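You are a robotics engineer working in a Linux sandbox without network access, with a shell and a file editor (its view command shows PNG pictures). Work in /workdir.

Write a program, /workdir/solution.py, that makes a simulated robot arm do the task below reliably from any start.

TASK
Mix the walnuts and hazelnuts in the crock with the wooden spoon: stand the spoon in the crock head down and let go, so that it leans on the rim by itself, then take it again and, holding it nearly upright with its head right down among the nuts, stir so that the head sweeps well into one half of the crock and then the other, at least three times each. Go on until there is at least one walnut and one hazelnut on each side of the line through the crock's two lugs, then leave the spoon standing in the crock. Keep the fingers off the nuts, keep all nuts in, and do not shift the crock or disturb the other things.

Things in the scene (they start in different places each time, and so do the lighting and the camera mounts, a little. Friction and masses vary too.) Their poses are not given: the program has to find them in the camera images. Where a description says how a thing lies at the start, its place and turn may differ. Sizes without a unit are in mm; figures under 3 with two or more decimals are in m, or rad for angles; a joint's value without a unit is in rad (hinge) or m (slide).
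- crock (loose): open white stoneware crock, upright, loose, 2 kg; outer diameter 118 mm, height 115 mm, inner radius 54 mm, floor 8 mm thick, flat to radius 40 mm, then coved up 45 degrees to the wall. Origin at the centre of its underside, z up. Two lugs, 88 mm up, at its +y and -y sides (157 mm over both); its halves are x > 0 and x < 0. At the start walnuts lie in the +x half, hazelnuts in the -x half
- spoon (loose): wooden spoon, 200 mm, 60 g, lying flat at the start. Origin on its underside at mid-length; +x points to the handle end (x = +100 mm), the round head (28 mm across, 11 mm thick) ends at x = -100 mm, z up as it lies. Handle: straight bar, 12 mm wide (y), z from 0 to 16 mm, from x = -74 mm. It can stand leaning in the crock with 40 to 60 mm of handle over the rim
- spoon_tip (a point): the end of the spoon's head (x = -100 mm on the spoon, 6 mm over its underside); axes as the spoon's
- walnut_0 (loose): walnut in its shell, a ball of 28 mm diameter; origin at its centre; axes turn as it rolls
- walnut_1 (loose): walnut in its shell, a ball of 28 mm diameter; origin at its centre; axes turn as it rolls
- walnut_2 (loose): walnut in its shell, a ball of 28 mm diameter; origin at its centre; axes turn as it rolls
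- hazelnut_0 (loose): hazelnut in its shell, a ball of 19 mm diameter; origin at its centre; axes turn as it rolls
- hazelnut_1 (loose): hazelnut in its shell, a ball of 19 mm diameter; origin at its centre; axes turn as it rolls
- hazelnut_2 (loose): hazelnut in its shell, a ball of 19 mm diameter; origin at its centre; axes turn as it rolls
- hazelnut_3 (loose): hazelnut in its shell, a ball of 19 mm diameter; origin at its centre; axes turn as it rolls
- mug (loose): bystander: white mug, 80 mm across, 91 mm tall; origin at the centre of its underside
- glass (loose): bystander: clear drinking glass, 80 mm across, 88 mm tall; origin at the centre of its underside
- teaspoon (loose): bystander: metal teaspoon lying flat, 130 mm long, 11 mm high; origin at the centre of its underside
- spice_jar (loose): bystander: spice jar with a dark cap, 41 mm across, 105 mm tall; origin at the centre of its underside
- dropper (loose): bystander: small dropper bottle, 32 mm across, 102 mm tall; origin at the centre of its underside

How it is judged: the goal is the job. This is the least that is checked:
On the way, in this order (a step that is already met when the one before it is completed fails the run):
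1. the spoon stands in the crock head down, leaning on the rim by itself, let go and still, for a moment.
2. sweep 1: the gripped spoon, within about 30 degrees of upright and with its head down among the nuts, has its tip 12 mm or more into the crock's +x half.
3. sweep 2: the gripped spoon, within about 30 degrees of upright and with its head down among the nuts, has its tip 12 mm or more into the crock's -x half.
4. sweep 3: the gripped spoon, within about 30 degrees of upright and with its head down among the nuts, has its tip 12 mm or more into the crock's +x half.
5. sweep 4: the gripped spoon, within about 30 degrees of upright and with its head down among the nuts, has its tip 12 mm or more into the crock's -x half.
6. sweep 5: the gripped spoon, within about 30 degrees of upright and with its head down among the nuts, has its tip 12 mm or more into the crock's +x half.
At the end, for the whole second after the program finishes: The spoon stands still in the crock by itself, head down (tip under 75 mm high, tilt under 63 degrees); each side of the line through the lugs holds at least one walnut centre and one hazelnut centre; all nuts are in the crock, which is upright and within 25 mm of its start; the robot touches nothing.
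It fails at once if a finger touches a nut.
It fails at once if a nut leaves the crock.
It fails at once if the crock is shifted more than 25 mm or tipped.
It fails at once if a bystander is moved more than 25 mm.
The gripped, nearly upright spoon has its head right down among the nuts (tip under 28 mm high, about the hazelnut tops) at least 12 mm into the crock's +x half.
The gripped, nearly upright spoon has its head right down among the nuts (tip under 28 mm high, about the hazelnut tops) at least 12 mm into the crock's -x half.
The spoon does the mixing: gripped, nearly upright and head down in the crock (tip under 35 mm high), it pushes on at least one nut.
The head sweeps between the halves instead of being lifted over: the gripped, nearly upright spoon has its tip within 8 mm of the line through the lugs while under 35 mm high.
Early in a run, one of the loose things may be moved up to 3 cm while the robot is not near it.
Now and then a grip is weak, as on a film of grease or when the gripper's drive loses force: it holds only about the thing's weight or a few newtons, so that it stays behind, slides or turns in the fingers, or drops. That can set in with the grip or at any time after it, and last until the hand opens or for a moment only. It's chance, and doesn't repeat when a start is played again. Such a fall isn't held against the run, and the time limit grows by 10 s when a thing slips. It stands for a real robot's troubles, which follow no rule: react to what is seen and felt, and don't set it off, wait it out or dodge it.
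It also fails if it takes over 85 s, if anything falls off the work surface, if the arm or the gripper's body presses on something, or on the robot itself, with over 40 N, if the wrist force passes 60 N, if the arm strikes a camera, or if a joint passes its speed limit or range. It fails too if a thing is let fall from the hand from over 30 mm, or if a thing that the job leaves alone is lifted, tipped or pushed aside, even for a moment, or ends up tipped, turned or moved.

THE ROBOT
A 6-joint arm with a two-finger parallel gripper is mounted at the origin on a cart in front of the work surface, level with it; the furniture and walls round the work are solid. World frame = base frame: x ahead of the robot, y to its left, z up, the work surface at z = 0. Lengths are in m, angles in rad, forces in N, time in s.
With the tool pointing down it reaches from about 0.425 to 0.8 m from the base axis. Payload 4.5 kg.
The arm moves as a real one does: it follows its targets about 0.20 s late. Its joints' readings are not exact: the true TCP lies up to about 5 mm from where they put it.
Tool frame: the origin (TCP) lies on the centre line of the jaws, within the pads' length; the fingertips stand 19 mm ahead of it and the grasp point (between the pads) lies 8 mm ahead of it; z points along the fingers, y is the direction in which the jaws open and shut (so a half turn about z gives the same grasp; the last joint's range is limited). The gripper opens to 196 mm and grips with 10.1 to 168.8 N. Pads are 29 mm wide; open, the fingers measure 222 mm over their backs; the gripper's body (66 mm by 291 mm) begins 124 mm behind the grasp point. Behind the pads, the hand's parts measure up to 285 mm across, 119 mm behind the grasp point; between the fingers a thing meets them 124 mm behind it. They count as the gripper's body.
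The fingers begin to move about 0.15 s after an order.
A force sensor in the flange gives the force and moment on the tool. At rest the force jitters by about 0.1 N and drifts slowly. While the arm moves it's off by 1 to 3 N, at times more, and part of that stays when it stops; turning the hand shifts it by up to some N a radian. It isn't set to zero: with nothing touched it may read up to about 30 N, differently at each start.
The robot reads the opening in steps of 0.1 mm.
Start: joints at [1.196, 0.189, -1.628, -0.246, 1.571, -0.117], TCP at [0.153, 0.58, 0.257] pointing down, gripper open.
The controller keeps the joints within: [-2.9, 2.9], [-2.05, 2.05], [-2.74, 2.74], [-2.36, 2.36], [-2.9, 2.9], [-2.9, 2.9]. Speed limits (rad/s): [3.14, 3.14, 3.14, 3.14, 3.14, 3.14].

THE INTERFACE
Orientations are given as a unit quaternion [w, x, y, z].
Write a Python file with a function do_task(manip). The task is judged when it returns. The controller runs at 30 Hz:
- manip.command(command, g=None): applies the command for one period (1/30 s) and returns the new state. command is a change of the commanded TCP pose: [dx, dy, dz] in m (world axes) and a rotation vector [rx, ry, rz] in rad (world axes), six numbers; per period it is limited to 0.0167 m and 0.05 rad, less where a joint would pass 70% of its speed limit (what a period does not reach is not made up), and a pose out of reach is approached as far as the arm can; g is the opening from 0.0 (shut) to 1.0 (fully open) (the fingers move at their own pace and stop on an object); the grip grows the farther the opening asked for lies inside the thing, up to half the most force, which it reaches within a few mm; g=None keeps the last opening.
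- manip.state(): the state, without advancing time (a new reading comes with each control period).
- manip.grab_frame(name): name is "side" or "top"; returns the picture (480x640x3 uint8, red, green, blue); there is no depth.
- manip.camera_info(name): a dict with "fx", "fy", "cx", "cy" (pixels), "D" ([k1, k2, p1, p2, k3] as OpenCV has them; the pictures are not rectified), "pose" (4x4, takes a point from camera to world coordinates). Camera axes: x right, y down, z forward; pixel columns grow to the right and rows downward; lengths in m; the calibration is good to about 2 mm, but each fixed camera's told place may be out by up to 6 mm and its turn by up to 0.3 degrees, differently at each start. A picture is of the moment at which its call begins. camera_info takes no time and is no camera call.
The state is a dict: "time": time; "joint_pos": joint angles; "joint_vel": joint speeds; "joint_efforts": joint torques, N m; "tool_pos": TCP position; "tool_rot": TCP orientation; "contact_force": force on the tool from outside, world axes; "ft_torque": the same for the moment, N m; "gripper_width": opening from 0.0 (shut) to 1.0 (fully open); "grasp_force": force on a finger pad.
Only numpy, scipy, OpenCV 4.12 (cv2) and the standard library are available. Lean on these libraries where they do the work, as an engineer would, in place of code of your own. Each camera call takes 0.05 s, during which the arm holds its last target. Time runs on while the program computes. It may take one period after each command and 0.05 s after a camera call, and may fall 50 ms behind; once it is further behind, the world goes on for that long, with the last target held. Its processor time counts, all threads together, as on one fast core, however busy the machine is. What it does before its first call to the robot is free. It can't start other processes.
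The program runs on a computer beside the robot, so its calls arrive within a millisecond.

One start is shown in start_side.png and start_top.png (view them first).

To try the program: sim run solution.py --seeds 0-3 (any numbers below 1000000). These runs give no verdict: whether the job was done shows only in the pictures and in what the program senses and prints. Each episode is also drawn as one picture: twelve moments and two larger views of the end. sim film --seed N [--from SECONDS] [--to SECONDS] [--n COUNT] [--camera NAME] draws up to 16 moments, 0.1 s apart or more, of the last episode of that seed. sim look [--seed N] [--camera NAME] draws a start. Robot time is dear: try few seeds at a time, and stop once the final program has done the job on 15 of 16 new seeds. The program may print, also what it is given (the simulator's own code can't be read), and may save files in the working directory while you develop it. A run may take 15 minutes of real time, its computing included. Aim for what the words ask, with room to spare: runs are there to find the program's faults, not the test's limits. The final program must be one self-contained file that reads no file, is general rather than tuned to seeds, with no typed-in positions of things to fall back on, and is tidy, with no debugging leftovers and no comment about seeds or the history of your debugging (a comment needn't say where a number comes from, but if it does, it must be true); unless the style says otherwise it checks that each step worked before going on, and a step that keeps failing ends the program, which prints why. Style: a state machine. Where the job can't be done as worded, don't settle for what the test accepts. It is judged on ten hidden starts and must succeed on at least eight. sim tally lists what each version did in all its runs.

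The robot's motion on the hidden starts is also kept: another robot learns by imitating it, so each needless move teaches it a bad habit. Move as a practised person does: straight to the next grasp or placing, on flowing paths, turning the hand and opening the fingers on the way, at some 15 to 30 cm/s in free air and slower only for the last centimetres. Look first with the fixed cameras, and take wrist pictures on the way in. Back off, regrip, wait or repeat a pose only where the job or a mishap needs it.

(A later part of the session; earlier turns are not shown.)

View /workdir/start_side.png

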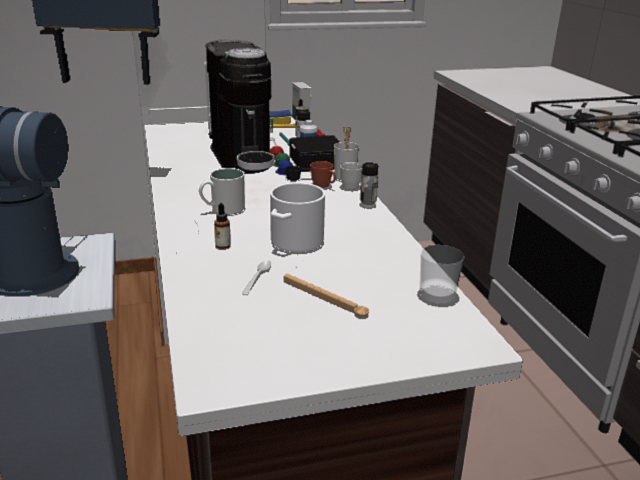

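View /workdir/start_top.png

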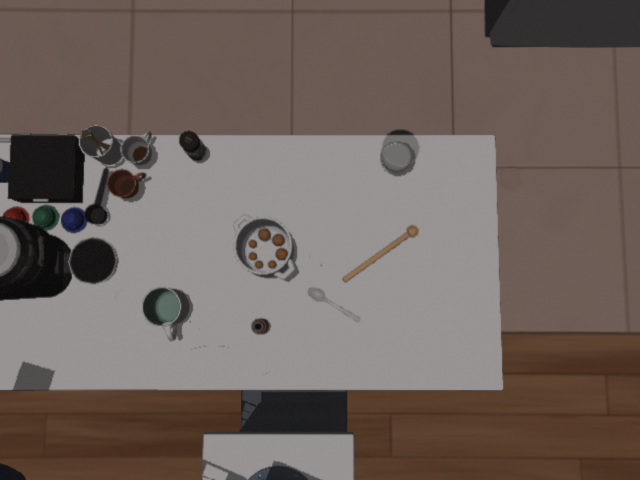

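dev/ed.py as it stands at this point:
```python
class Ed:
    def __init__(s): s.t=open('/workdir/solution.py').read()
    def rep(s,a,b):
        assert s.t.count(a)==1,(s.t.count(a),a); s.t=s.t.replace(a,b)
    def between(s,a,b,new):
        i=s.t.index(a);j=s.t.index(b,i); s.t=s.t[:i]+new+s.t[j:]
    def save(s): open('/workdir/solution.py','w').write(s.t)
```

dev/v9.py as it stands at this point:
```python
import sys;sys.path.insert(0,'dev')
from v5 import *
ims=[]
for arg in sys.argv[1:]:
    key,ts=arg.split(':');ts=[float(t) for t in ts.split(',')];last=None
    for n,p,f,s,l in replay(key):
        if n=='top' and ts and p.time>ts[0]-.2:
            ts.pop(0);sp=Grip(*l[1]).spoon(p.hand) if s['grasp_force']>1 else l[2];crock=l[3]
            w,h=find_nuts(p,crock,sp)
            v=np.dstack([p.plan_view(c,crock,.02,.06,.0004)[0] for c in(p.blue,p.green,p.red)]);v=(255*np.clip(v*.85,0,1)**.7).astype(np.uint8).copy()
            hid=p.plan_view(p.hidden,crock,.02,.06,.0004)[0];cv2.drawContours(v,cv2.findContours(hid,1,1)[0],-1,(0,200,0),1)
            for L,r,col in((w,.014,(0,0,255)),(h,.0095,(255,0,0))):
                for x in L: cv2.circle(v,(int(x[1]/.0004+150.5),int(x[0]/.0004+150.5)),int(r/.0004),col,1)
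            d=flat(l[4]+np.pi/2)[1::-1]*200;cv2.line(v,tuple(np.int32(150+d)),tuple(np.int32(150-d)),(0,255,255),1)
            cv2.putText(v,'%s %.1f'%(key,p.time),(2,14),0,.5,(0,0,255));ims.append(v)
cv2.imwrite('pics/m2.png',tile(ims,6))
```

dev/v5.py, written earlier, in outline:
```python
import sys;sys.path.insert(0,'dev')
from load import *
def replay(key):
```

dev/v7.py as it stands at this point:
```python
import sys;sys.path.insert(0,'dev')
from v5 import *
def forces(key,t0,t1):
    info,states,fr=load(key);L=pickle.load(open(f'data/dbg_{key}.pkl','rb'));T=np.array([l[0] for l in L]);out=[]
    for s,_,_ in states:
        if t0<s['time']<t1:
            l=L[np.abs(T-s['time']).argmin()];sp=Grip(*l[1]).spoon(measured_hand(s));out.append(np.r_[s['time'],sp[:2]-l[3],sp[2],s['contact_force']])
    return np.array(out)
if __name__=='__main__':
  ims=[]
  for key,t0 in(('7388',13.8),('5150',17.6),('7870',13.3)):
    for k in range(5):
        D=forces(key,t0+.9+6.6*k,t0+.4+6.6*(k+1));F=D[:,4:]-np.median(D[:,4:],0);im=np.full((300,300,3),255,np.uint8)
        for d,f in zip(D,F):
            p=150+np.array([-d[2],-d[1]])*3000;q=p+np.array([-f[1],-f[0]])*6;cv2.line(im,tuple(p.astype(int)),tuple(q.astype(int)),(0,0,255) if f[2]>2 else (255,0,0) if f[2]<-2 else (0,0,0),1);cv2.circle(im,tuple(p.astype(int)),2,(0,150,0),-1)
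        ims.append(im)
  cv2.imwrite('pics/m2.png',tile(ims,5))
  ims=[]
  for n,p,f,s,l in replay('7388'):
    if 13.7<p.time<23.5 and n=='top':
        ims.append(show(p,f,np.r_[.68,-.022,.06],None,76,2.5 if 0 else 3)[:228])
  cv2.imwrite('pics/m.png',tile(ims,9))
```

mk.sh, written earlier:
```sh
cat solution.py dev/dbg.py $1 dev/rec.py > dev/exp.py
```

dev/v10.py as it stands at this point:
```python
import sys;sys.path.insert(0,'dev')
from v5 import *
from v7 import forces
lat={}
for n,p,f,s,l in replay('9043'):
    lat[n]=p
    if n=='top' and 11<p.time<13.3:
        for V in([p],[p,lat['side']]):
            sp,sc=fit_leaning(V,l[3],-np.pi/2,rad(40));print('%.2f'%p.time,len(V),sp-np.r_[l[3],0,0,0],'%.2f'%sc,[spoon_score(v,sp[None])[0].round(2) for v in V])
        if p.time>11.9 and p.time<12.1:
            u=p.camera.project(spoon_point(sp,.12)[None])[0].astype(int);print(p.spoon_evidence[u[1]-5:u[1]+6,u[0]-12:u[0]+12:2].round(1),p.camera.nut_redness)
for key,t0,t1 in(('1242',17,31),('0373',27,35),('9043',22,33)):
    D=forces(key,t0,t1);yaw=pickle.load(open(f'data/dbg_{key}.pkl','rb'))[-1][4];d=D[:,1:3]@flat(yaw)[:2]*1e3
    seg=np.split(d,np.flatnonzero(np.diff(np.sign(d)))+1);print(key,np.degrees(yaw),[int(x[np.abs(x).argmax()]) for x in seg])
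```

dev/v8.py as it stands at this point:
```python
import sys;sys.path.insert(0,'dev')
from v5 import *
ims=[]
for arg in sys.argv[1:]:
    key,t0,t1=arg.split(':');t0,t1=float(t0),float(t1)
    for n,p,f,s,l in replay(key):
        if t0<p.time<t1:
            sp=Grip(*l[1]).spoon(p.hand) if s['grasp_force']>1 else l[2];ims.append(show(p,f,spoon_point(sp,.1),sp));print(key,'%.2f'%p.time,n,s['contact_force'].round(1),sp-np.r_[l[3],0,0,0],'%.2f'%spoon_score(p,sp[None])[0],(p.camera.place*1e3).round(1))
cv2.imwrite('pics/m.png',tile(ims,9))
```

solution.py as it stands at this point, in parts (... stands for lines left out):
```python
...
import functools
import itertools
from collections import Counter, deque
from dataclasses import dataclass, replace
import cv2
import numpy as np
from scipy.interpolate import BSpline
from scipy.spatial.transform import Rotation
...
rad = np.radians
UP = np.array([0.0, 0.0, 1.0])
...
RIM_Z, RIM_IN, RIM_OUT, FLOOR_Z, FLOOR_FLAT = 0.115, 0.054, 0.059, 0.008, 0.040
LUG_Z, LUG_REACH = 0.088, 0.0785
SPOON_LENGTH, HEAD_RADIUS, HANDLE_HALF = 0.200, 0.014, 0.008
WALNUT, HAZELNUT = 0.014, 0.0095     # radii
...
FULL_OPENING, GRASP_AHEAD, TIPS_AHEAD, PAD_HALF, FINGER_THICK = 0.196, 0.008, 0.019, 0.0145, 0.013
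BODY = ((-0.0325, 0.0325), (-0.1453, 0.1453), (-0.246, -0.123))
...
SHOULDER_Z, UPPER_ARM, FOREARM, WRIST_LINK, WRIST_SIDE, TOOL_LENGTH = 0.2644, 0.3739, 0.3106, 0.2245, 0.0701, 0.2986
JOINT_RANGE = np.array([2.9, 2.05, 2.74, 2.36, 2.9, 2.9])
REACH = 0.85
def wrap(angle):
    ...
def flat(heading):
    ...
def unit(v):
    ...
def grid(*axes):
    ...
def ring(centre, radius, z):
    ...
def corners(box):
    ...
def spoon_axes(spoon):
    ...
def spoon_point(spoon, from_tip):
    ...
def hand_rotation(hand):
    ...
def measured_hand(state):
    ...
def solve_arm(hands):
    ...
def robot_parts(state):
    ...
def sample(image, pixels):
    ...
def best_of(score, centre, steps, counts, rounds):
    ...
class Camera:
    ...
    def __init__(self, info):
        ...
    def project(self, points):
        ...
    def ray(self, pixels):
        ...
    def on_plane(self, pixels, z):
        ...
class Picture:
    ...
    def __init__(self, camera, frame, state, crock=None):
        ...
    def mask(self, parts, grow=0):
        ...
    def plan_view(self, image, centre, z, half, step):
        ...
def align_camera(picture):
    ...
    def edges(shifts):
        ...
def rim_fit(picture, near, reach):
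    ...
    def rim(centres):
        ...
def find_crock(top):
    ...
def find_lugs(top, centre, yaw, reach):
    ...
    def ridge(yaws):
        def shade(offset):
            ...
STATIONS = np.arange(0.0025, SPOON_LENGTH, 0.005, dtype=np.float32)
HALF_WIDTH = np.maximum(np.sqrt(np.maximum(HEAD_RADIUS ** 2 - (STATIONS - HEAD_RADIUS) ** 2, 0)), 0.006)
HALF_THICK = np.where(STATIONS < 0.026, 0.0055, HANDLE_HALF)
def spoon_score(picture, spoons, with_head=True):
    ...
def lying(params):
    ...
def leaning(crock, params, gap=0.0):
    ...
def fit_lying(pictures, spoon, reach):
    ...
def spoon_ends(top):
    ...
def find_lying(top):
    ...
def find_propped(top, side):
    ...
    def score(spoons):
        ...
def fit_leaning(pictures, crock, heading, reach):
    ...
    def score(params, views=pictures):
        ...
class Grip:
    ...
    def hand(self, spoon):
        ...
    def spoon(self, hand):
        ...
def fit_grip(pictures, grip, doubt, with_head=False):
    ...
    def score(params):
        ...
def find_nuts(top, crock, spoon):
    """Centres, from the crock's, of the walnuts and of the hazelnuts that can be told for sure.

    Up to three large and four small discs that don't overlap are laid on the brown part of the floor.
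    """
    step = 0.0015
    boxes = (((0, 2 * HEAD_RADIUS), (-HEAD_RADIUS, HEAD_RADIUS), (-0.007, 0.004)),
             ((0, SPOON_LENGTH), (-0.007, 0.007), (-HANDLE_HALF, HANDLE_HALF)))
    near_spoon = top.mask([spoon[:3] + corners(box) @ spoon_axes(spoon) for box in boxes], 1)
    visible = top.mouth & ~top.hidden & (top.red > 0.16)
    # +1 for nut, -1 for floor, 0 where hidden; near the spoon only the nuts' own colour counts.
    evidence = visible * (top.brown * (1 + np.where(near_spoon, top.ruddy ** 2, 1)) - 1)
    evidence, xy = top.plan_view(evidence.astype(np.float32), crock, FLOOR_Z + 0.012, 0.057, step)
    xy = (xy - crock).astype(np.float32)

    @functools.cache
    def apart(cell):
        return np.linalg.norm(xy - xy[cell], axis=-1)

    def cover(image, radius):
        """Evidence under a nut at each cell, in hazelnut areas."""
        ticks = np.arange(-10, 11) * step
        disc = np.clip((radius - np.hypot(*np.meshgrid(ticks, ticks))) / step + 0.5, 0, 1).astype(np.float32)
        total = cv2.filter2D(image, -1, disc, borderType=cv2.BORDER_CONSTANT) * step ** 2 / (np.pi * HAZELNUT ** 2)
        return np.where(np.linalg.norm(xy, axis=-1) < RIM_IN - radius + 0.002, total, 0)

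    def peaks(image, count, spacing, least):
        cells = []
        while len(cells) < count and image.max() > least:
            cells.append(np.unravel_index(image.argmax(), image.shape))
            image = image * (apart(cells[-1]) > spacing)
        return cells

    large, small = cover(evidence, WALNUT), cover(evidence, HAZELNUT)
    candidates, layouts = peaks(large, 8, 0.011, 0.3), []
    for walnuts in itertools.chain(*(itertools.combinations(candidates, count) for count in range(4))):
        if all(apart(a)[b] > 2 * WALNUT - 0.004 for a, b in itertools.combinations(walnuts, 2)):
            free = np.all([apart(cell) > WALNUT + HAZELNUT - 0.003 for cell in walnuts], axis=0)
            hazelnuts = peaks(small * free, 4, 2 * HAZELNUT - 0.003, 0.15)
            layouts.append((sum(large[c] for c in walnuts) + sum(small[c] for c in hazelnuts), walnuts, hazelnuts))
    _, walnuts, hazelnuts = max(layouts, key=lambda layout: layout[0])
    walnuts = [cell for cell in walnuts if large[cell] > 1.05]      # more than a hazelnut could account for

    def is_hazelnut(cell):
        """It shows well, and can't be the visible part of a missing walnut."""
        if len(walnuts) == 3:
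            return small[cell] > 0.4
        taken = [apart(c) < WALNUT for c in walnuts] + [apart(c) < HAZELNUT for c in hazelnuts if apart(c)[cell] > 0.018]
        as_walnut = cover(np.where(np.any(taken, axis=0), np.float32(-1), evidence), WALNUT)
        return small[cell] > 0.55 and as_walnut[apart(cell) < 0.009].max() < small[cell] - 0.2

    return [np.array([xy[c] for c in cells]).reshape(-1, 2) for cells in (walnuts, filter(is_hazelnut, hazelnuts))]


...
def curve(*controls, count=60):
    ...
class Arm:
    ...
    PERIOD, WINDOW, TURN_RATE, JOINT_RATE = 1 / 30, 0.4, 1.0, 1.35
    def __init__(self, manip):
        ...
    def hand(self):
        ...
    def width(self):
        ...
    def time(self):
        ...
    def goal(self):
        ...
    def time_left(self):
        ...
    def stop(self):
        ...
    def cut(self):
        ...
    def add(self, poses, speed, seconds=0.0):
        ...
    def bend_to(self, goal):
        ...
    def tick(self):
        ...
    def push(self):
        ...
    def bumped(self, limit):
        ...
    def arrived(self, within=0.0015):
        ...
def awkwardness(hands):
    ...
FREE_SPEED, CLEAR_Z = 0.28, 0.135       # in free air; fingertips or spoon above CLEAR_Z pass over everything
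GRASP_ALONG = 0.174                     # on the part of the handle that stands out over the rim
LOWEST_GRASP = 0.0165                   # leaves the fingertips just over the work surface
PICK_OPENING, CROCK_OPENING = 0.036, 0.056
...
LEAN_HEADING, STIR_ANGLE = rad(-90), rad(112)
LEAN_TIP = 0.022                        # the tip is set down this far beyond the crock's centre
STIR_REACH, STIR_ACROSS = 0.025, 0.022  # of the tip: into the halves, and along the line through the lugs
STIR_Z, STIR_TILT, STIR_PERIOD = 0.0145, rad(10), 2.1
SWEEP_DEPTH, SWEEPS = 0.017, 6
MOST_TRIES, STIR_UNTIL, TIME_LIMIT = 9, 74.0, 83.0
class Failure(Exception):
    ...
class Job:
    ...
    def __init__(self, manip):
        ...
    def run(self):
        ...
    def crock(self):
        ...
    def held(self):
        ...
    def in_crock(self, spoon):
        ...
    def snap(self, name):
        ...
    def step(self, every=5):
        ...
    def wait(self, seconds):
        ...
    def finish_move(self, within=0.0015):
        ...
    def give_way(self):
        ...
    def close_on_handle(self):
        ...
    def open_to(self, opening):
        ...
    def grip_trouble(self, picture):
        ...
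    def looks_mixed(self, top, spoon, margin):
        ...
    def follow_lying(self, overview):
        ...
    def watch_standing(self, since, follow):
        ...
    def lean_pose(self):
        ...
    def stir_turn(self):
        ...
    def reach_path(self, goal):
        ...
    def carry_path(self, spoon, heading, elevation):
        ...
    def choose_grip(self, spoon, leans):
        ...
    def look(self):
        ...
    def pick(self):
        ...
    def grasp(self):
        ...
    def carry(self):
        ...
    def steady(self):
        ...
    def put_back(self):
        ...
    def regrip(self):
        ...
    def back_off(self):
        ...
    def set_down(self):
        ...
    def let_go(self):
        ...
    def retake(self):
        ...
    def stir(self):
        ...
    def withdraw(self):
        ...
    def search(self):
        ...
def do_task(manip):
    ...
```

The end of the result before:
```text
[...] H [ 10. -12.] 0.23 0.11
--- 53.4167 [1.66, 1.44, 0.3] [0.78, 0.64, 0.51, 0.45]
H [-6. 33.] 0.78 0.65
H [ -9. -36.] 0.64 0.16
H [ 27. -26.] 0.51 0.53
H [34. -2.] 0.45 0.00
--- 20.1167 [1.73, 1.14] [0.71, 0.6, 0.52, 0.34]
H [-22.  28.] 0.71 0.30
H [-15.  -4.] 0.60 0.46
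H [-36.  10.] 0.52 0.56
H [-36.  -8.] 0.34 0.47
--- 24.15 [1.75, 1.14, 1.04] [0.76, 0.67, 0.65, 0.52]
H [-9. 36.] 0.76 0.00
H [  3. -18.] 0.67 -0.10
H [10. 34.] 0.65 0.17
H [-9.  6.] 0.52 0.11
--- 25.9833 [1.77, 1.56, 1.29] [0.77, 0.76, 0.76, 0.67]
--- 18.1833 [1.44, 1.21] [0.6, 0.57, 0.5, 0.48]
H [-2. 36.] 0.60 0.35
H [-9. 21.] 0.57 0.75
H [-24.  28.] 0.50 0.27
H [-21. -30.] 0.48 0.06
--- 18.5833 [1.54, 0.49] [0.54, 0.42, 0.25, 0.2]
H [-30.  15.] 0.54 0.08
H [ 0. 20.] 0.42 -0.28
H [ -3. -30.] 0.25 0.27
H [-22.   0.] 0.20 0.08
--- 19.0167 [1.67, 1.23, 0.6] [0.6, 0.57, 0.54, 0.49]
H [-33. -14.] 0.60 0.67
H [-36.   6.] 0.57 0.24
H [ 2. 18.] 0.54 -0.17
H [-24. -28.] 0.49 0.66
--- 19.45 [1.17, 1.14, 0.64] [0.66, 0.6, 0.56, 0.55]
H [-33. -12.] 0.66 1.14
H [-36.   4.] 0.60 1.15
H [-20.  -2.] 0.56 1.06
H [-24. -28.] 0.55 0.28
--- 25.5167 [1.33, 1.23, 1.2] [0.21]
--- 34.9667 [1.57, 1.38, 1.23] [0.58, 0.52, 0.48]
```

```bash
cd /workdir; python3 - <<'E'
import sys;sys.path.insert(0,'dev')
from ed import Ed
e=Ed()
e.rep("(top.brown * (1 + np.where","(np.minimum(1.3 * top.brown, 1) * (1 + np.where")
e.rep("        taken = [apart(c) < WALNUT for c in walnuts] + [apart(c) < HAZELNUT for c in hazelnuts if apart(c)[cell] > 0.018]\n",
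"        taken = [apart(c) < WALNUT for c in walnuts] \\\n            + [apart(c) < HAZELNUT for c in hazelnuts if c != cell and small[c] > 0.5]\n")
e.rep("small[cell] > 0.55 and as_walnut[apart(cell) < 0.009].max() < small[cell] - 0.2","small[cell] > 0.5 and as_walnut[apart(cell) < 0.009].max() < small[cell] - 0.2")
e.save()
E
python3 dev/v9.py 0373:35.2,38.9,42.8,44.1,52.1,53.3 1242:20,21,22,23,24,25,26,32,38.2,42.2 9043:18.2,18.6,19,19.4,25,25.4,33.9,35; python3 - <<'E'
import sys;sys.path.insert(0,'dev')
from v5 import *
import time
for n,p,f,s,l in replay('0373'):
    if n=='top' and 52<p.time<52.3:
        t=time.time();find_nuts(p,l[3],l[2]);t1=time.time();fit_leaning([p,p],l[3],-1.57,rad(40));t2=time.time();fit_grip([p]*8,Grip(*l[1]),.3);t3=time.time();print(t1-t,t2-t1,t3-t2)
E
```

View /workdir/pics/m2.png

```text
0.01120758056640625 0.006064176559448242 0.010724306106567383
0.009036540985107422 0.005726337432861328 0.010401487350463867
```

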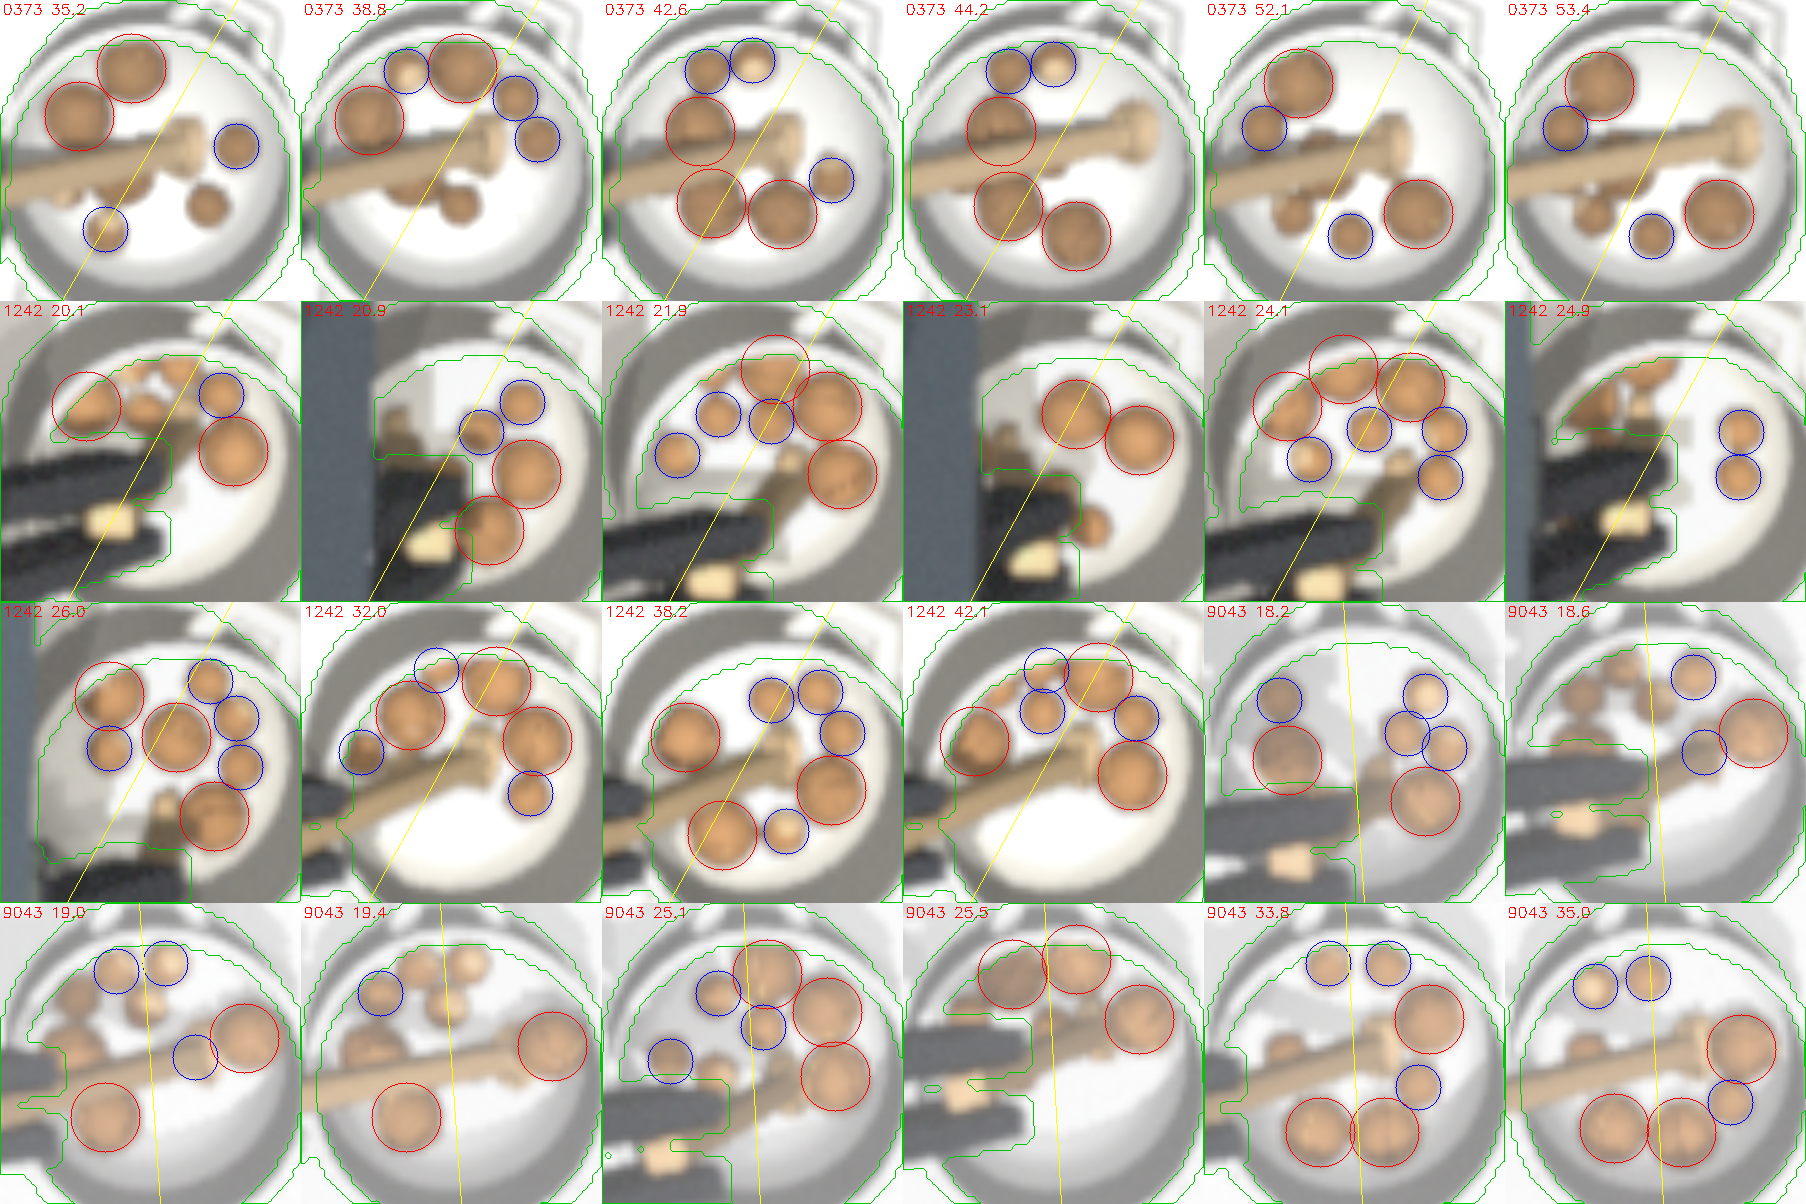

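```bash
cd /workdir; sed -i 's/small\[cell\] > 0.5 and as_walnut/small[cell] > 0.45 and as_walnut/' solution.py; rm data/fr_* data/run_* data/dbg_*; sh mk.sh; sim run dev/exp.py --seeds 7-10
```

```text
seed 7: ran (70.92 s, 0.13 s of it while the program computed)
  peaks (forces smoothed over 0.04 s; joint_speed as a share of its limit): {'wrist_N': 7.86, 'joint_speed': 0.48}
  printed:
      0.0 s  look
      0.0 s  pick
      5.6 s  grasp
       close True w 11.5 angle 12 1 [ 0.5104 -0.4588  0.008  -3.814   0.    ] [0.5843 0.0645]
      6.2 s  carry
      9.8 s  set_down
     11.2 s  let_go
     11.6 s  retake
       close True w 11.5 angle 112 1 [ 0.0013  0.0382  0.012  -1.6132  0.903 ] [0.585 0.067]
     14.5 s  stir
       25.7 nuts x False [[-15.0, -8.0], [23.0]] [ 0.0026  0.0217  0.0137 -1.5722  1.2405]
       28.1 nuts x False [[-16.0, -16.0], [-28.0, 10.0, 28.0]] [ 0.0008  0.0169  0.0134 -1.5725  1.249 ]
       30.6 nuts x False [[-7.0, 9.0], [-28.0, -18.0]] [ 0.0014  0.0217  0.0139 -1.5718  1.24  ]
       33.1 nuts x False [[-27.0, 8.0], []] [ 0.0007  0.0214  0.0142 -1.5715  1.2353]
       35.6 nuts x False [[-27.0, -17.0], [4.0, 21.0]] [ 0.0022  0.0212  0.0137 -1.5721  1.2391]
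       38.0 nuts x False [[-27.0, -2.0, 25.0], [-36.0, -31.0, -16.0, 4.0]] [ 0.003   0.0215  0.0136 -1.5721  1.2423]
       40.5 nuts x False [[1.0, 33.0], [-33.0, 27.0]] [-0.0025  0.0212  0.0138 -1.5717  1.242 ]
       42.9 nuts x False [[-33.0, -25.0, 16.0], [-7.0]] [ 0.0023  0.0213  0.0137 -1.5722  1.2389]
       45.3 nuts x False [[-25.0, -25.0], [-9.0, 13.0, 34.0]] [ 0.0006  0.0224  0.014  -1.5713  1.2473]
       47.8 nuts x False [[16.0], [-29.0, -5.0]] [-0.0023  0.0222  0.0138 -1.5715  1.2424]
       50.2 nuts x False [[-25.0, -13.0, -6.0], [-34.0, 21.0]] [ 0.0027  0.0214  0.0138 -1.572   1.2389]
       53.1 nuts x True [[-24.0, 14.0], [-34.0, 35.0]] [-0.001   0.013   0.0144 -1.5711  1.2305]
     53.1 s  set_down
       54.0 nuts x False [[-25.0, 15.0], [35.0]] [-0.0001  0.0216  0.0126 -1.5715  1.0178]
     54.0 s  stir
       56.7 nuts x False [[-22.0, -22.0], [-3.0, 15.0]] [ 0.0007  0.0231  0.0137 -1.5717  1.2428]
       60.1 nuts x True [[-33.0, -23.0, 5.0], [-15.0, 1.0, 23.0, 34.0]] [-0.0002  0.0099  0.015  -1.5702  1.2301]
     60.1 s  set_down
       61.8 nuts x False [[-35.0, -19.0, -12.0], [-27.0, 10.0, 27.0, 34.0]] [ 0.0007  0.0235  0.0172 -1.5707  1.0023]
     61.8 s  stir
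       64.6 nuts x False [[-20.0, 16.0], [-35.0, -24.0, -5.0]] [-0.0026  0.0203  0.0137 -1.5718  1.2421]
       67.0 nuts x True [[-29.0, 9.0], [-33.0, -16.0, 30.0]] [ 0.0015  0.0217  0.0138 -1.5716  1.2423]
     67.0 s  set_down
       68.0 nuts x True [[-31.0, 15.0], [-35.0, -16.0, 31.0]] [-0.0006  0.0223  0.0132 -1.5716  1.0138]
     68.0 s  let_go
     68.4 s  withdraw
       69.4 nuts x True [[-30.0, 15.0], [-34.0, -17.0, 31.0]] [ 0.      0.023   0.012  -1.5389  0.9939]
       crock shift max 16.0 mm
    done: the nuts are mixed and the spoon stands in the crock
    log 8350
seed 8: stopped at 74.88 s: the program took too long in real time, or broke the connection (74.88 s)
  peaks (forces smoothed over 0.04 s; joint_speed as a share of its limit): {'wrist_N': 5.84, 'joint_speed': 0.49}
  printed:
      0.0 s  look
      0.0 s  pick
      5.2 s  grasp
       close True w 11.5 angle 12 0 [ 0.5629 -0.2859  0.008   0.9384  0.    ] [0.4699 0.0873]
      5.7 s  carry
      9.6 s  set_down
     10.9 s  let_go
     11.4 s  retake
       close True w 11.9 angle 112 0 [-0.002   0.0223  0.014  -1.6039  0.9866] [0.4697 0.0861]
     14.2 s  stir
       23.2 nuts x False [[37.0], [-17.0, 1.0, 12.0, 35.0]] [ 0.0038  0.0207  0.0139 -1.5711  1.2452]
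       25.7 nuts x False [[-11.0, 15.0, 39.0], [-38.0, -34.0, -7.0]] [ 0.0069  0.0249  0.014  -1.5719  1.2265]
       28.1 nuts x True [[-15.0, -12.0, 16.0], [-36.0, -32.0, 37.0]] [ 0.0092  0.0264  0.0143 -1.5707  1.2283]
     28.1 s  set_down
       29.7 nuts x False [[-30.0, -23.0, 4.0], [-24.0, -9.0, 36.0]] [-0.0005  0.0205  0.0129 -1.5718  1.0034]
     29.7 s  stir
       32.5 nuts x False [[-35.0, -19.0, 37.0], [2.0, 21.0]] [ 0.009   0.0246  0.0139 -1.5718  1.2264]
       35.0 nuts x True [[-28.0, 13.0], [-12.0, -5.0, 36.0]] [ 0.0058  0.0263  0.014  -1.5716  1.2269]
     35.0 s  set_down
       36.0 nuts x False [[-30.0, 4.0], [-20.0, 2.0, 35.0]] [-0.0003  0.0205  0.0132 -1.5712  1.0151]
     36.0 s  stir
       38.9 nuts x False [[-12.0, 38.0], [5.0, 23.0]] [ 0.0074  0.0255  0.014  -1.5718  1.223 ]
       41.4 nuts x False [[-11.0, 34.0], []] [ 0.0069  0.0245  0.0138 -1.5712  1.2278]
       43.8 nuts x False [[-30.0, -10.0, 17.0], [37.0]] [ 0.0064  0.0265  0.014  -1.5715  1.2269]
       46.3 nuts x False [[-32.0, -11.0], [11.0, 28.0, 39.0]] [ 0.0092  0.0265  0.014  -1.5714  1.228 ]
       48.9 nuts x True [[-27.0, 39.0], [-12.0, -5.0, 7.0, 23.0]] [ 0.0045  0.0248  0.014  -1.5715  1.2219]
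     48.8 s  set_down
       49.8 nuts x False [[-32.0, 5.0, 37.0], [-20.0, -15.0, -5.0]] [-0.0002  0.0212  0.013  -1.5711  1.0175]
     49.8 s  stir
       52.6 nuts x False [[1.0, 36.0], [-15.0]] [ 0.0007  0.0254  0.014  -1.5709  1.2312]
       55.1 nuts x False [[-22.0, 13.0], [34.0]] [ 0.0063  0.0245  0.014  -1.5716  1.2267]
       57.5 nuts x False [[-20.0], [-10.0, -0.0, 29.0, 39.0]] [ 0.0044  0.0282  0.0142 -1.5709  1.231 ]
       60.0 nuts x False [[-24.0, 19.0, 41.0], [-35.0, -2.0, 2.0]] [ 0.0061  0.0239  0.0137 -1.5717  1.2281]
       62.5 nuts x False [[-27.0, 3.0, 34.0], [-20.0, 2.0]] [ 0.0062  0.0252  0.0138 -1.5711  1.2297]
       65.0 nuts x False [[-28.0, -16.0, 34.0], [3.0, 9.0]] [ 0.0048  0.025   0.0139 -1.5713  1.2232]
       67.5 nuts x False [[-33.0, 4.0], [-19.0, 25.0, 37.0]] [ 0.0066  0.0268  0.0141 -1.5716  1.2236]
       70.0 nuts x False [[-22.0], [10.0, 35.0, 43.0]] [ 0.0033  0.0277  0.0142 -1.571   1.2323]
       72.5 nuts x True [[-11.0, 34.0], [-32.0, -7.0, 12.0]] [ 0.0064  0.0248  0.0138 -1.5711  1.2262]
     72.5 s  set_down
       73.5 nuts x True [[-11.0, 37.0], [-31.0, -7.0, -1.0, 11.0]] [-0.0004  0.0213  0.0128 -1.5716  1.0153]
     73.5 s  let_go
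     74.0 s  withdraw
       74.8 nuts x False [[-16.0, -2.0, 35.0], [-35.0, -1.0]] [-0.0015  0.0218  0.014  -1.5716  0.9942]
       crock shift max 15.8 mm
    stopped: the nuts are not seen to be mixed, and no time is left to stir them again
    log 9959
seed 9: stopped at 76.62 s: the program took too long in real time, or broke the connection (76.62 s)
  peaks (forces smoothed over 0.04 s; joint_speed as a share of its limit): {'wrist_N': 5.14, 'joint_speed': 0.47}
  printed:
      0.0 s  look
      0.0 s  pick
      5.5 s  grasp
       close True w 11.5 angle 12 1 [ 0.6914 -0.1518  0.008  -2.3716  0.    ] [0.6817 0.0387]
      6.0 s  carry
      7.9 s  set_down
      9.3 s  let_go
      9.8 s  retake
       close True w 11.5 angle 112 1 [ 0.0035  0.0226  0.012  -1.6357  0.9952] [0.6806 0.0411]
     12.6 s  stir
       21.8 nuts x False [[-2.0, 30.0], []] [ 0.0004  0.0235  0.014  -1.5715  1.2255]
       24.2 nuts x False [[-5.0], [34.0]] [-0.0016  0.0243  0.0133 -1.5725  1.2301]
       26.7 nuts x False [[-4.0, 31.0], [9.0]] [ 0.0021  0.0238  0.0133 -1.5724  1.2302]
       29.1 nuts x False [[-2.0, 27.0], []] [ 0.0028  0.0231  0.0134 -1.5724  1.2307]
       31.6 nuts x False [[-19.0, -15.0], [6.0, 26.0, 29.0, 33.0]] [-0.0014  0.023   0.0134 -1.5722  1.2361]
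       34.0 nuts x False [[39.0], [27.0]] [-0.0007  0.0241  0.0134 -1.5722  1.2362]
       36.4 nuts x False [[1.0, 7.0, 40.0], [-31.0, -19.0, 31.0]] [ 0.0004  0.0235  0.0139 -1.5714  1.2411]
       38.9 nuts x True [[-25.0, -20.0, 13.0], [-8.0, 31.0]] [ 0.0018  0.024   0.0137 -1.5721  1.228 ]
     38.9 s  set_down
       40.0 nuts x False [[-18.0, -4.0], [27.0]] [-0.0005  0.0223  0.013  -1.5723  1.0129]
     40.0 s  stir
       42.8 nuts x False [[-19.0, 36.0], [-3.0, 17.0]] [ 0.0037  0.0245  0.014  -1.5715  1.2258]
       45.3 nuts x False [[-32.0, 5.0, 30.0], [-22.0, -18.0, -4.0]] [ 0.0028  0.0241  0.0134 -1.5723  1.2299]
       47.8 nuts x False [[30.0], [1.0]] [ 0.0026  0.0244  0.0134 -1.5724  1.2307]
       50.2 nuts x True [[-12.0, -7.0, 29.0], [-29.0, -25.0, 10.0]] [ 0.0021  0.0252  0.0134 -1.5723  1.2323]
     50.2 s  set_down
       51.2 nuts x False [[-12.0, 26.0], [-31.0]] [ 0.0006  0.0208  0.0131 -1.5721  1.0136]
     51.2 s  stir
       54.0 nuts x False [[-6.0], [33.0, 34.0]] [ 0.0004  0.0237  0.0135 -1.5721  1.237 ]
       56.5 nuts x False [[-14.0, 30.0], []] [-0.0014  0.0264  0.0134 -1.5721  1.2291]
       59.0 nuts x False [[-3.0, 29.0], [-1.0]] [ 0.0037  0.0249  0.0134 -1.5723  1.2299]
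       61.5 nuts x False [[-22.0, 28.0], [-3.0]] [ 0.0026  0.0243  0.0133 -1.5725  1.23  ]
       63.9 nuts x False [[-7.0, 26.0], []] [ 0.0014  0.0258  0.0135 -1.5722  1.2309]
       66.5 nuts x False [[-5.0, 25.0], [-4.0, 37.0]] [ 0.0013  0.0242  0.014  -1.5716  1.226 ]
       68.9 nuts x False [[-23.0, 35.0], [16.0]] [ 0.0027  0.0245  0.0134 -1.5724  1.2299]
       71.4 nuts x False [[-19.0, 29.0], []] [ 0.0019  0.0249  0.0134 -1.5725  1.2299]
       73.9 nuts x True [[-28.0, -14.0, 30.0], [-27.0, -8.0, 10.0]] [ 0.0036  0.0238  0.0134 -1.5724  1.231 ]
     73.9 s  set_down
     74.9 s  let_go
     75.4 s  withdraw
       76.6 nuts x True [[-29.0, -10.0, 29.0], [-25.0, -11.0, 10.0]] [ 0.002   0.023   0.012  -1.5609  0.9952]
       crock shift max 13.9 mm
    done: the nuts are mixed and the spoon stands in the crock
    log 7256
seed 10: ran (76.43 s, 0.39 s of it while the program computed)
  peaks (forces smoothed over 0.04 s; joint_speed as a share of its limit): {'wrist_N': 6.82, 'joint_speed': 0.51}
  printed:
      0.0 s  look
      0.0 s  pick
      5.6 s  grasp
       close True w 11.5 angle 12 0 [ 0.5092 -0.2917  0.008   0.0461  0.    ] [ 0.6314 -0.1427]
      6.0 s  carry
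      8.7 s  set_down
     10.2 s  let_go
     10.5 s  retake
       close True w 11.6 angle 112 0 [ 0.0023  0.0241  0.012  -1.6262  0.9864] [ 0.6317 -0.1421]
     13.4 s  stir
       28.7 nuts x True [[-29.0, 5.0], [-27.0, -20.0, 30.0]] [-0.0011  0.0184  0.0139 -1.5713  1.2604]
     28.7 s  set_down
       29.7 nuts x False [[-25.0, -4.0], [-26.0, -7.0]] [-0.0009  0.0227  0.0126 -1.5726  1.0154]
     29.7 s  stir
       33.4 nuts x False [[-11.0, 2.0], [22.0, 33.0, 35.0]] [ 0.0009  0.0058  0.0139 -1.5713  1.2334]
       36.0 nuts x False [[-35.0, -14.0, -11.0], [-33.0, 7.0, 32.0]] [ 0.0001  0.0143  0.0144 -1.5711  1.2404]
       38.5 nuts x False [[-32.0, -30.0, 4.0], [-20.0, -16.0, -3.0, 15.0]] [ 0.0085  0.0197  0.014  -1.571   1.2451]
       40.9 nuts x False [[-19.0, -13.0, 3.0], [-36.0, -33.0, -18.0]] [ 0.0086  0.0192  0.0145 -1.5705  1.2465]
       43.4 nuts x False [[-32.0, 1.0, 9.0], [-36.0, -23.0, -13.0, -11.0]] [ 0.0066  0.0189  0.0141 -1.5709  1.2484]
       45.9 nuts x False [[-29.0, -24.0, -7.0], [-36.0, -13.0, -7.0, 4.0]] [ 0.0071  0.0213  0.014  -1.571   1.2406]
       48.4 nuts x False [[-28.0, -15.0, -5.0], [-31.0, -9.0, 10.0]] [ 0.0063  0.0193  0.0145 -1.5706  1.2451]
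       50.9 nuts x False [[-14.0, -7.0, 13.0], [-38.0, -34.0, -31.0]] [ 0.0064  0.0192  0.0144 -1.5706  1.2467]
       53.3 nuts x False [[-23.0, 2.0], [-19.0]] [ 0.0017  0.0208  0.0144 -1.5704  1.2515]
       55.9 nuts x False [[-34.0, -26.0, 1.0], [-23.0, -9.0, 8.0]] [ 0.0041  0.0191  0.0138 -1.5713  1.24  ]
       58.3 nuts x False [[-25.0, -18.0, -13.0], [-39.0, -8.0, 10.0, 11.0]] [ 0.0088  0.02    0.0143 -1.5706  1.2449]
       61.2 nuts x False [[-10.0, -4.0], [-28.0, -25.0, 21.0, 32.0]] [ 0.0009  0.0146  0.0141 -1.5709  1.2324]
       63.6 nuts x True [[-33.0, -8.0, 25.0], [-29.0, -10.0, 12.0]] [ 0.0003  0.0194  0.0142 -1.5701  1.2567]
     63.6 s  set_down
       64.6 nuts x True [[-33.0, -8.0, 23.0], [-30.0, -10.0, 13.0]] [ 0.0008  0.0222  0.0129 -1.573   1.0135]
     64.6 s  let_go
     65.0 s  withdraw
       66.6 nuts x False [[-33.0, -8.0, 23.0], [-30.0, -11.0]] [-0.0007  0.0205  0.012  -1.573   1.0104]
     66.7 s  retake
       close True w 11.5 angle 112 0 [-0.003   0.0239  0.014  -1.5185  0.9777] [ 0.63   -0.1314]
     70.1 s  stir
       trouble 70.82 weak dangle 0 dalong 0 F 27
     70.8 s  set_down
     72.5 s  let_go
     72.9 s  withdraw
       74.5 nuts x True [[-33.0, -14.0, 22.0], [-35.0, -1.0, -1.0, 20.0]] [-0.001   0.0168  0.012  -1.6033  1.0366]
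       crock shift max 15.9 mm
    done: the nuts are mixed and the spoon stands in the crock
    log 7360
seed 7 drawn, picture: /workdir/pics/film_41_7.png
seed 8 drawn, picture: /workdir/pics/film_41_8.png
seed 9 drawn, picture: /workdir/pics/film_41_9.png
seed 10 drawn, picture: /workdir/pics/film_41_10.png
4 run
```

```bash
cd /workdir; ls data | grep -c fr_; python3 - <<'E'
import sys;sys.path.insert(0,'dev')
from v5 import *
from v7 import forces
ims=[]
for key,t0,t1 in(('8350',15,27),('7360',14,29)):
    D=forces(key,t0,t1);L=pickle.load(open(f'data/dbg_{key}.pkl','rb'));yaw=L[-1][4];d=D[:,1:3]@flat(yaw)[:2]*1e3
    seg=np.split(d,np.flatnonzero(np.diff(np.sign(d)))+1);print(key,np.degrees(yaw),[int(x[np.abs(x).argmax()]) for x in seg], np.array([l[3] for l in L if l[0]>t0][::25]).T)
    F=D[:,4:]-np.median(D[:,4:],0);im=np.full((400,400,3),255,np.uint8)
    for d,f in zip(D,F):
        p=200+np.array([-d[2],-d[1]])*5000;q=p+np.array([-f[1],-f[0]])*8;cv2.line(im,tuple(p.astype(int)),tuple(q.astype(int)),(0,0,255) if f[2]>2 else (255,0,0) if f[2]<-2 else (0,0,0),1);cv2.circle(im,tuple(p.astype(int)),2,(0,150,0),-1)
    cv2.circle(im,(200,200),3,(0,0,0),-1);ims.append(im)
cv2.imwrite('pics/m2.png',tile(ims,2))
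ims=[]
for n,p,f,s,l in replay('7360'):
    if 13.7<p.time<29.5 and n=='top':
        ims.append(show(p,f,np.r_[.632,-.14,.06],None,72,3)[:216])
cv2.imwrite('pics/m.png',tile(ims,9))
E
```

View /workdir/pics/m.png

View /workdir/pics/m2.png

```text
31
8350 19.0 [12, -20, 20, -21, 14, -23, 13, -20, 21, -23, 20, -24] [[0.5835 0.5873 0.589  0.5903 0.5903 0.5933 0.5949 0.5939 0.5951 0.5959]
 [0.0673 0.0663 0.067  0.0683 0.0678 0.068  0.068  0.0727 0.0722 0.077 ]]
7360 0.5000000000000007 [1, -22, 16, -22, 15, -20, 16, -26, 15, -26, 18, -17, 22, -25, 15, -6] [[ 0.6314  0.631   0.6345  0.6374  0.6338  0.6257  0.6228  0.6229  0.625   0.6303  0.6298  0.63  ]
 [-0.1424 -0.1415 -0.1413 -0.1422 -0.1253 -0.126  -0.1274 -0.1268 -0.1292 -0.1312 -0.1314 -0.1314]]
```

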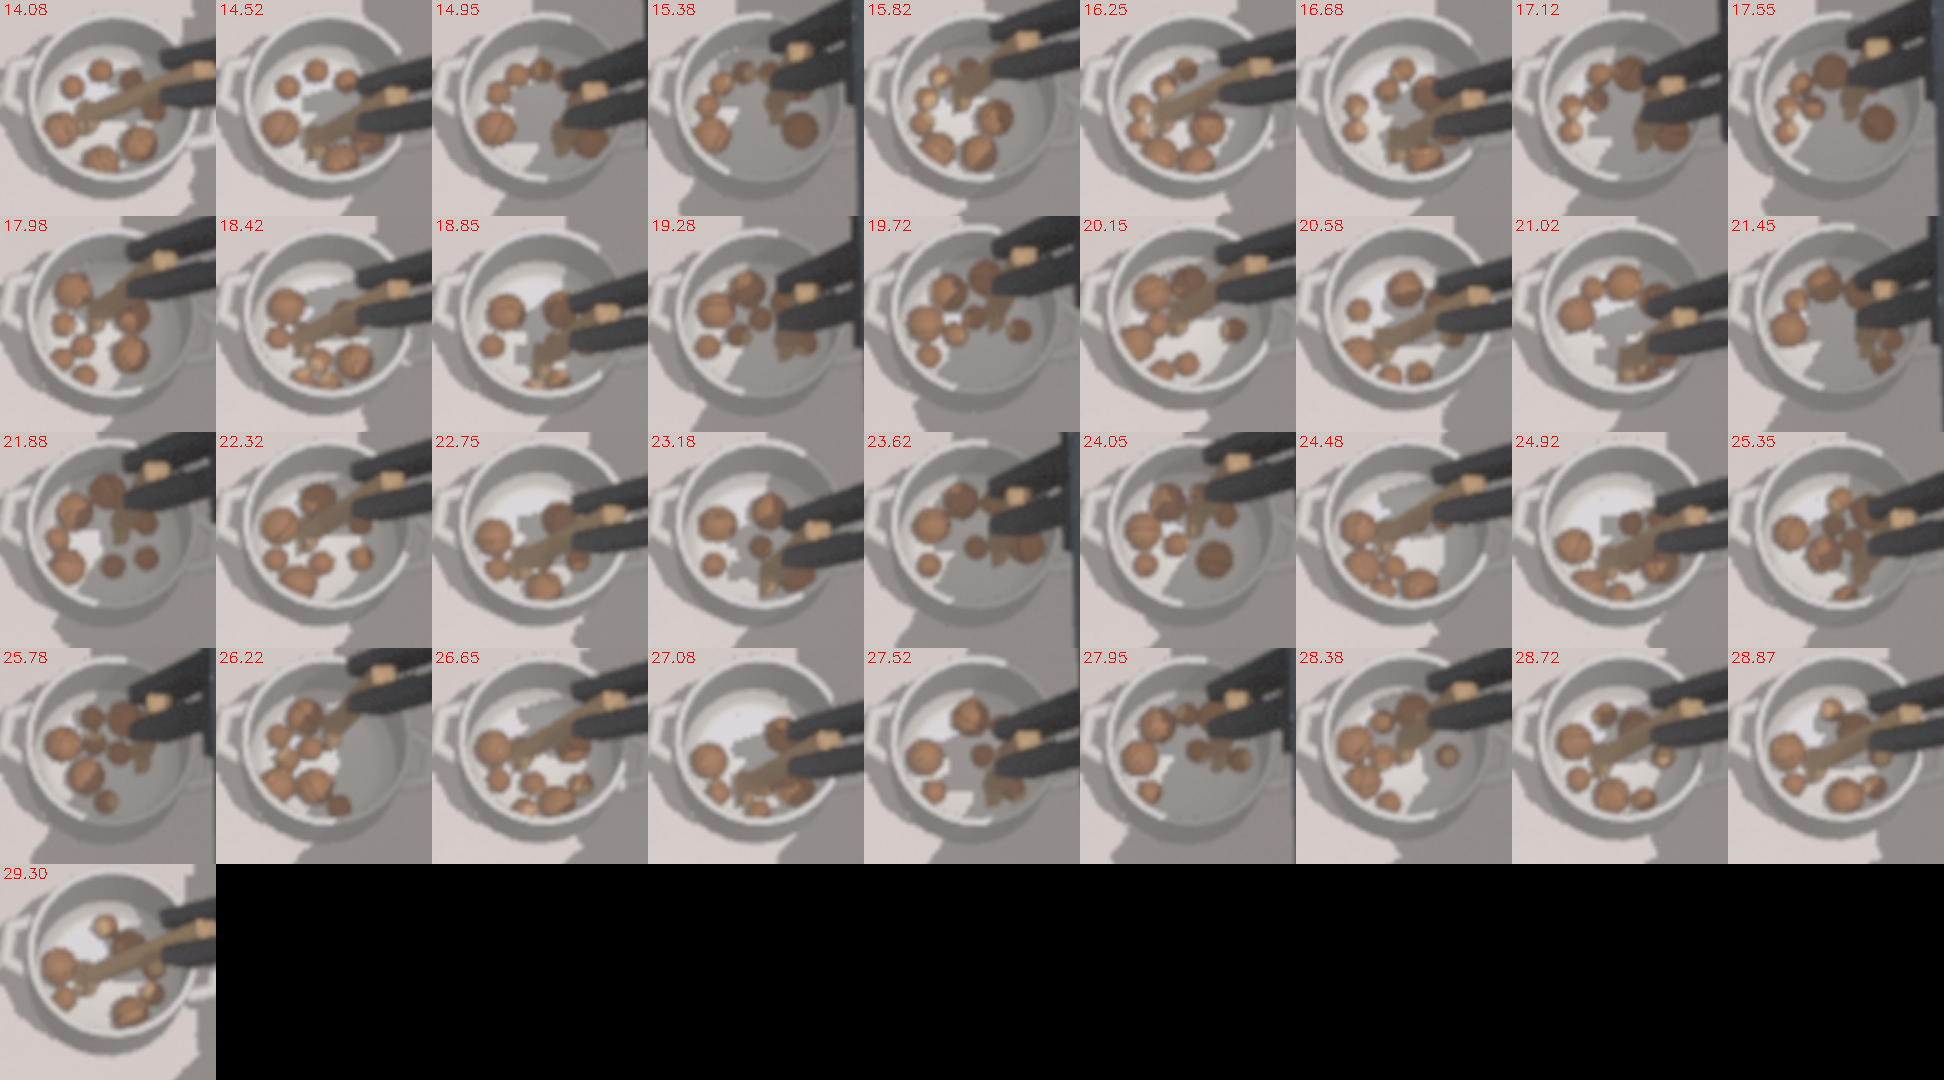

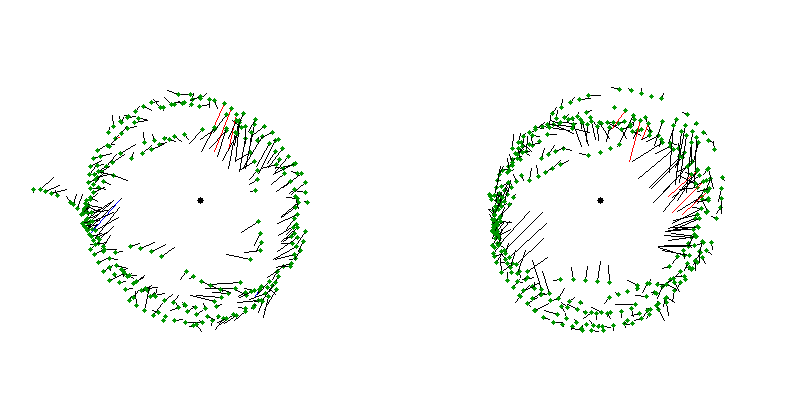

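```bash
cd /workdir; python3 - <<'E'
import sys;sys.path.insert(0,'dev')
from v5 import *
from v7 import forces
D=forces('7360',31.2,33.8);L=pickle.load(open(f'data/dbg_7360.pkl','rb'));T=np.array([l[0] for l in L])
for d in D[::2]: print(d*[1,1e3,1e3,1e3,1,1,1],L[np.abs(T-d[0]).argmin()][3])
info,states,fr=load('7360')
t=np.array([s['time'] for s,_,_ in states]);p=np.array([s['tool_pos'] for s,_,_ in states]);c=np.cumsum([c[:3] for _,c,_ in states],0)+p[0]
tt=np.arange(0,t[-1],1/120);C=np.array([c[np.minimum(np.searchsorted(t,tt),len(t)-1),i] for i in range(3)]).T;P=np.array([np.interp(tt,t,p[:,i]) for i in range(3)]).T
from scipy.ndimage import gaussian_filter1d,shift
m=(tt<12)
best=min((np.abs(shift(gaussian_filter1d(C,s*120,axis=0),(d*120,0),order=1,mode='nearest')-P)[m].mean(),s,d) for s in np.arange(.02,.2,.02) for d in np.arange(.1,.3,.01));print(best)
E
```

```text
[ 31.2333 -21.3217 -10.1213  14.1649   6.5487   9.8428   4.8906] [ 0.6379 -0.1417]
[ 31.3    -18.7927 -13.4983  14.0868   5.9613  10.1604   4.9271] [ 0.6379 -0.1417]
[ 31.4167 -10.7111 -17.5549  14.8534   7.5964  12.1135   5.8757] [ 0.6364 -0.1414]
[ 31.4833  -7.3227 -18.4975  14.9841   5.3125  12.8246   5.718 ] [ 0.6364 -0.1414]
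[ 31.6      0.6906 -18.9884  15.0431   7.4481  11.7963   4.9181] [ 0.6364 -0.1414]
[ 31.6667   4.3404 -19.0137  15.0106   6.6988  13.2639   6.1412] [ 0.6364 -0.1414]
[ 31.7333   7.904  -18.0043  14.8392   6.4482  10.874    5.0965] [ 0.6364 -0.1414]
[ 31.85    14.0751 -13.1942  14.2597   2.8848  12.3356   8.7327] [ 0.6364 -0.1404]
[31.9167 16.5926 -9.6701 14.1126  4.0383 12.0009  8.1409] [ 0.6364 -0.1404]
[32.0333 17.0895 -1.939  13.81    8.0264  8.3656  4.1334] [ 0.6364 -0.1404]
[32.1    15.7839  1.604  13.385   6.9864  6.7531  4.9229] [ 0.6364 -0.1404]
[32.1667 14.8546  4.3457 13.5997  9.0255  4.1087  5.2755] [ 0.6364 -0.1404]
[32.2833 12.4765  4.4631 13.4443  7.2596  4.8172  3.6129] [ 0.6359 -0.1364]
[32.35   11.1219  5.2967 13.534   8.5172  6.4648  4.0559] [ 0.6359 -0.1364]
[32.4667  6.9825  4.1309 13.5052  7.3532  6.7631  4.2714] [ 0.6359 -0.1364]
[32.5333  5.0176  3.9405 13.5663  7.5159  7.3992  4.1271] [ 0.6359 -0.1364]
[32.6     3.3827  4.2205 13.8566  7.3958  5.8567  4.7405] [ 0.6359 -0.1364]
[32.7167  1.7806  5.0642 14.235   7.9408  5.9895  4.6247] [ 0.6359 -0.1367]
[32.7833  1.3025  5.4018 14.1936  8.1503  4.9647  4.642 ] [ 0.6359 -0.1367]
[32.9     0.6889  5.6911 14.2421  7.9781  4.5553  4.2057] [ 0.6359 -0.1367]
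[32.9667  0.7094  5.3272 14.6348  7.7617  4.8959  4.9318] [ 0.6359 -0.1367]
[33.0333  0.9692  4.8398 14.8709  7.6551  6.2269  4.5287] [ 0.6359 -0.1367]
[33.15    1.1037  4.8416 14.7781  7.3161  6.8457  4.2567] [ 0.6359 -0.1369]
[33.2167  1.0023  5.097  14.5244  7.6091  5.7391  4.7236] [ 0.6359 -0.1369]
[33.3333  0.468   6.6974 13.8681  7.6178  3.6494  4.6062] [ 0.6359 -0.1369]
[33.4     1.0156  5.0592 13.9083  7.4084  4.2382  4.4973] [ 0.6351 -0.1342]
[33.5167  0.7711  6.9628 13.9502  7.8077  4.3552  4.6246] [ 0.6351 -0.1342]
[33.6333  1.1117  5.0812 14.0593  8.3511  3.6457  4.6983] [ 0.6346 -0.1314]
[33.7     0.9315  5.7214 14.0458  8.6719  3.2897  4.6041] [ 0.6346 -0.1314]
(np.float64(0.0007552425372790439), np.float64(0.1), np.float64(0.20999999999999996))
```

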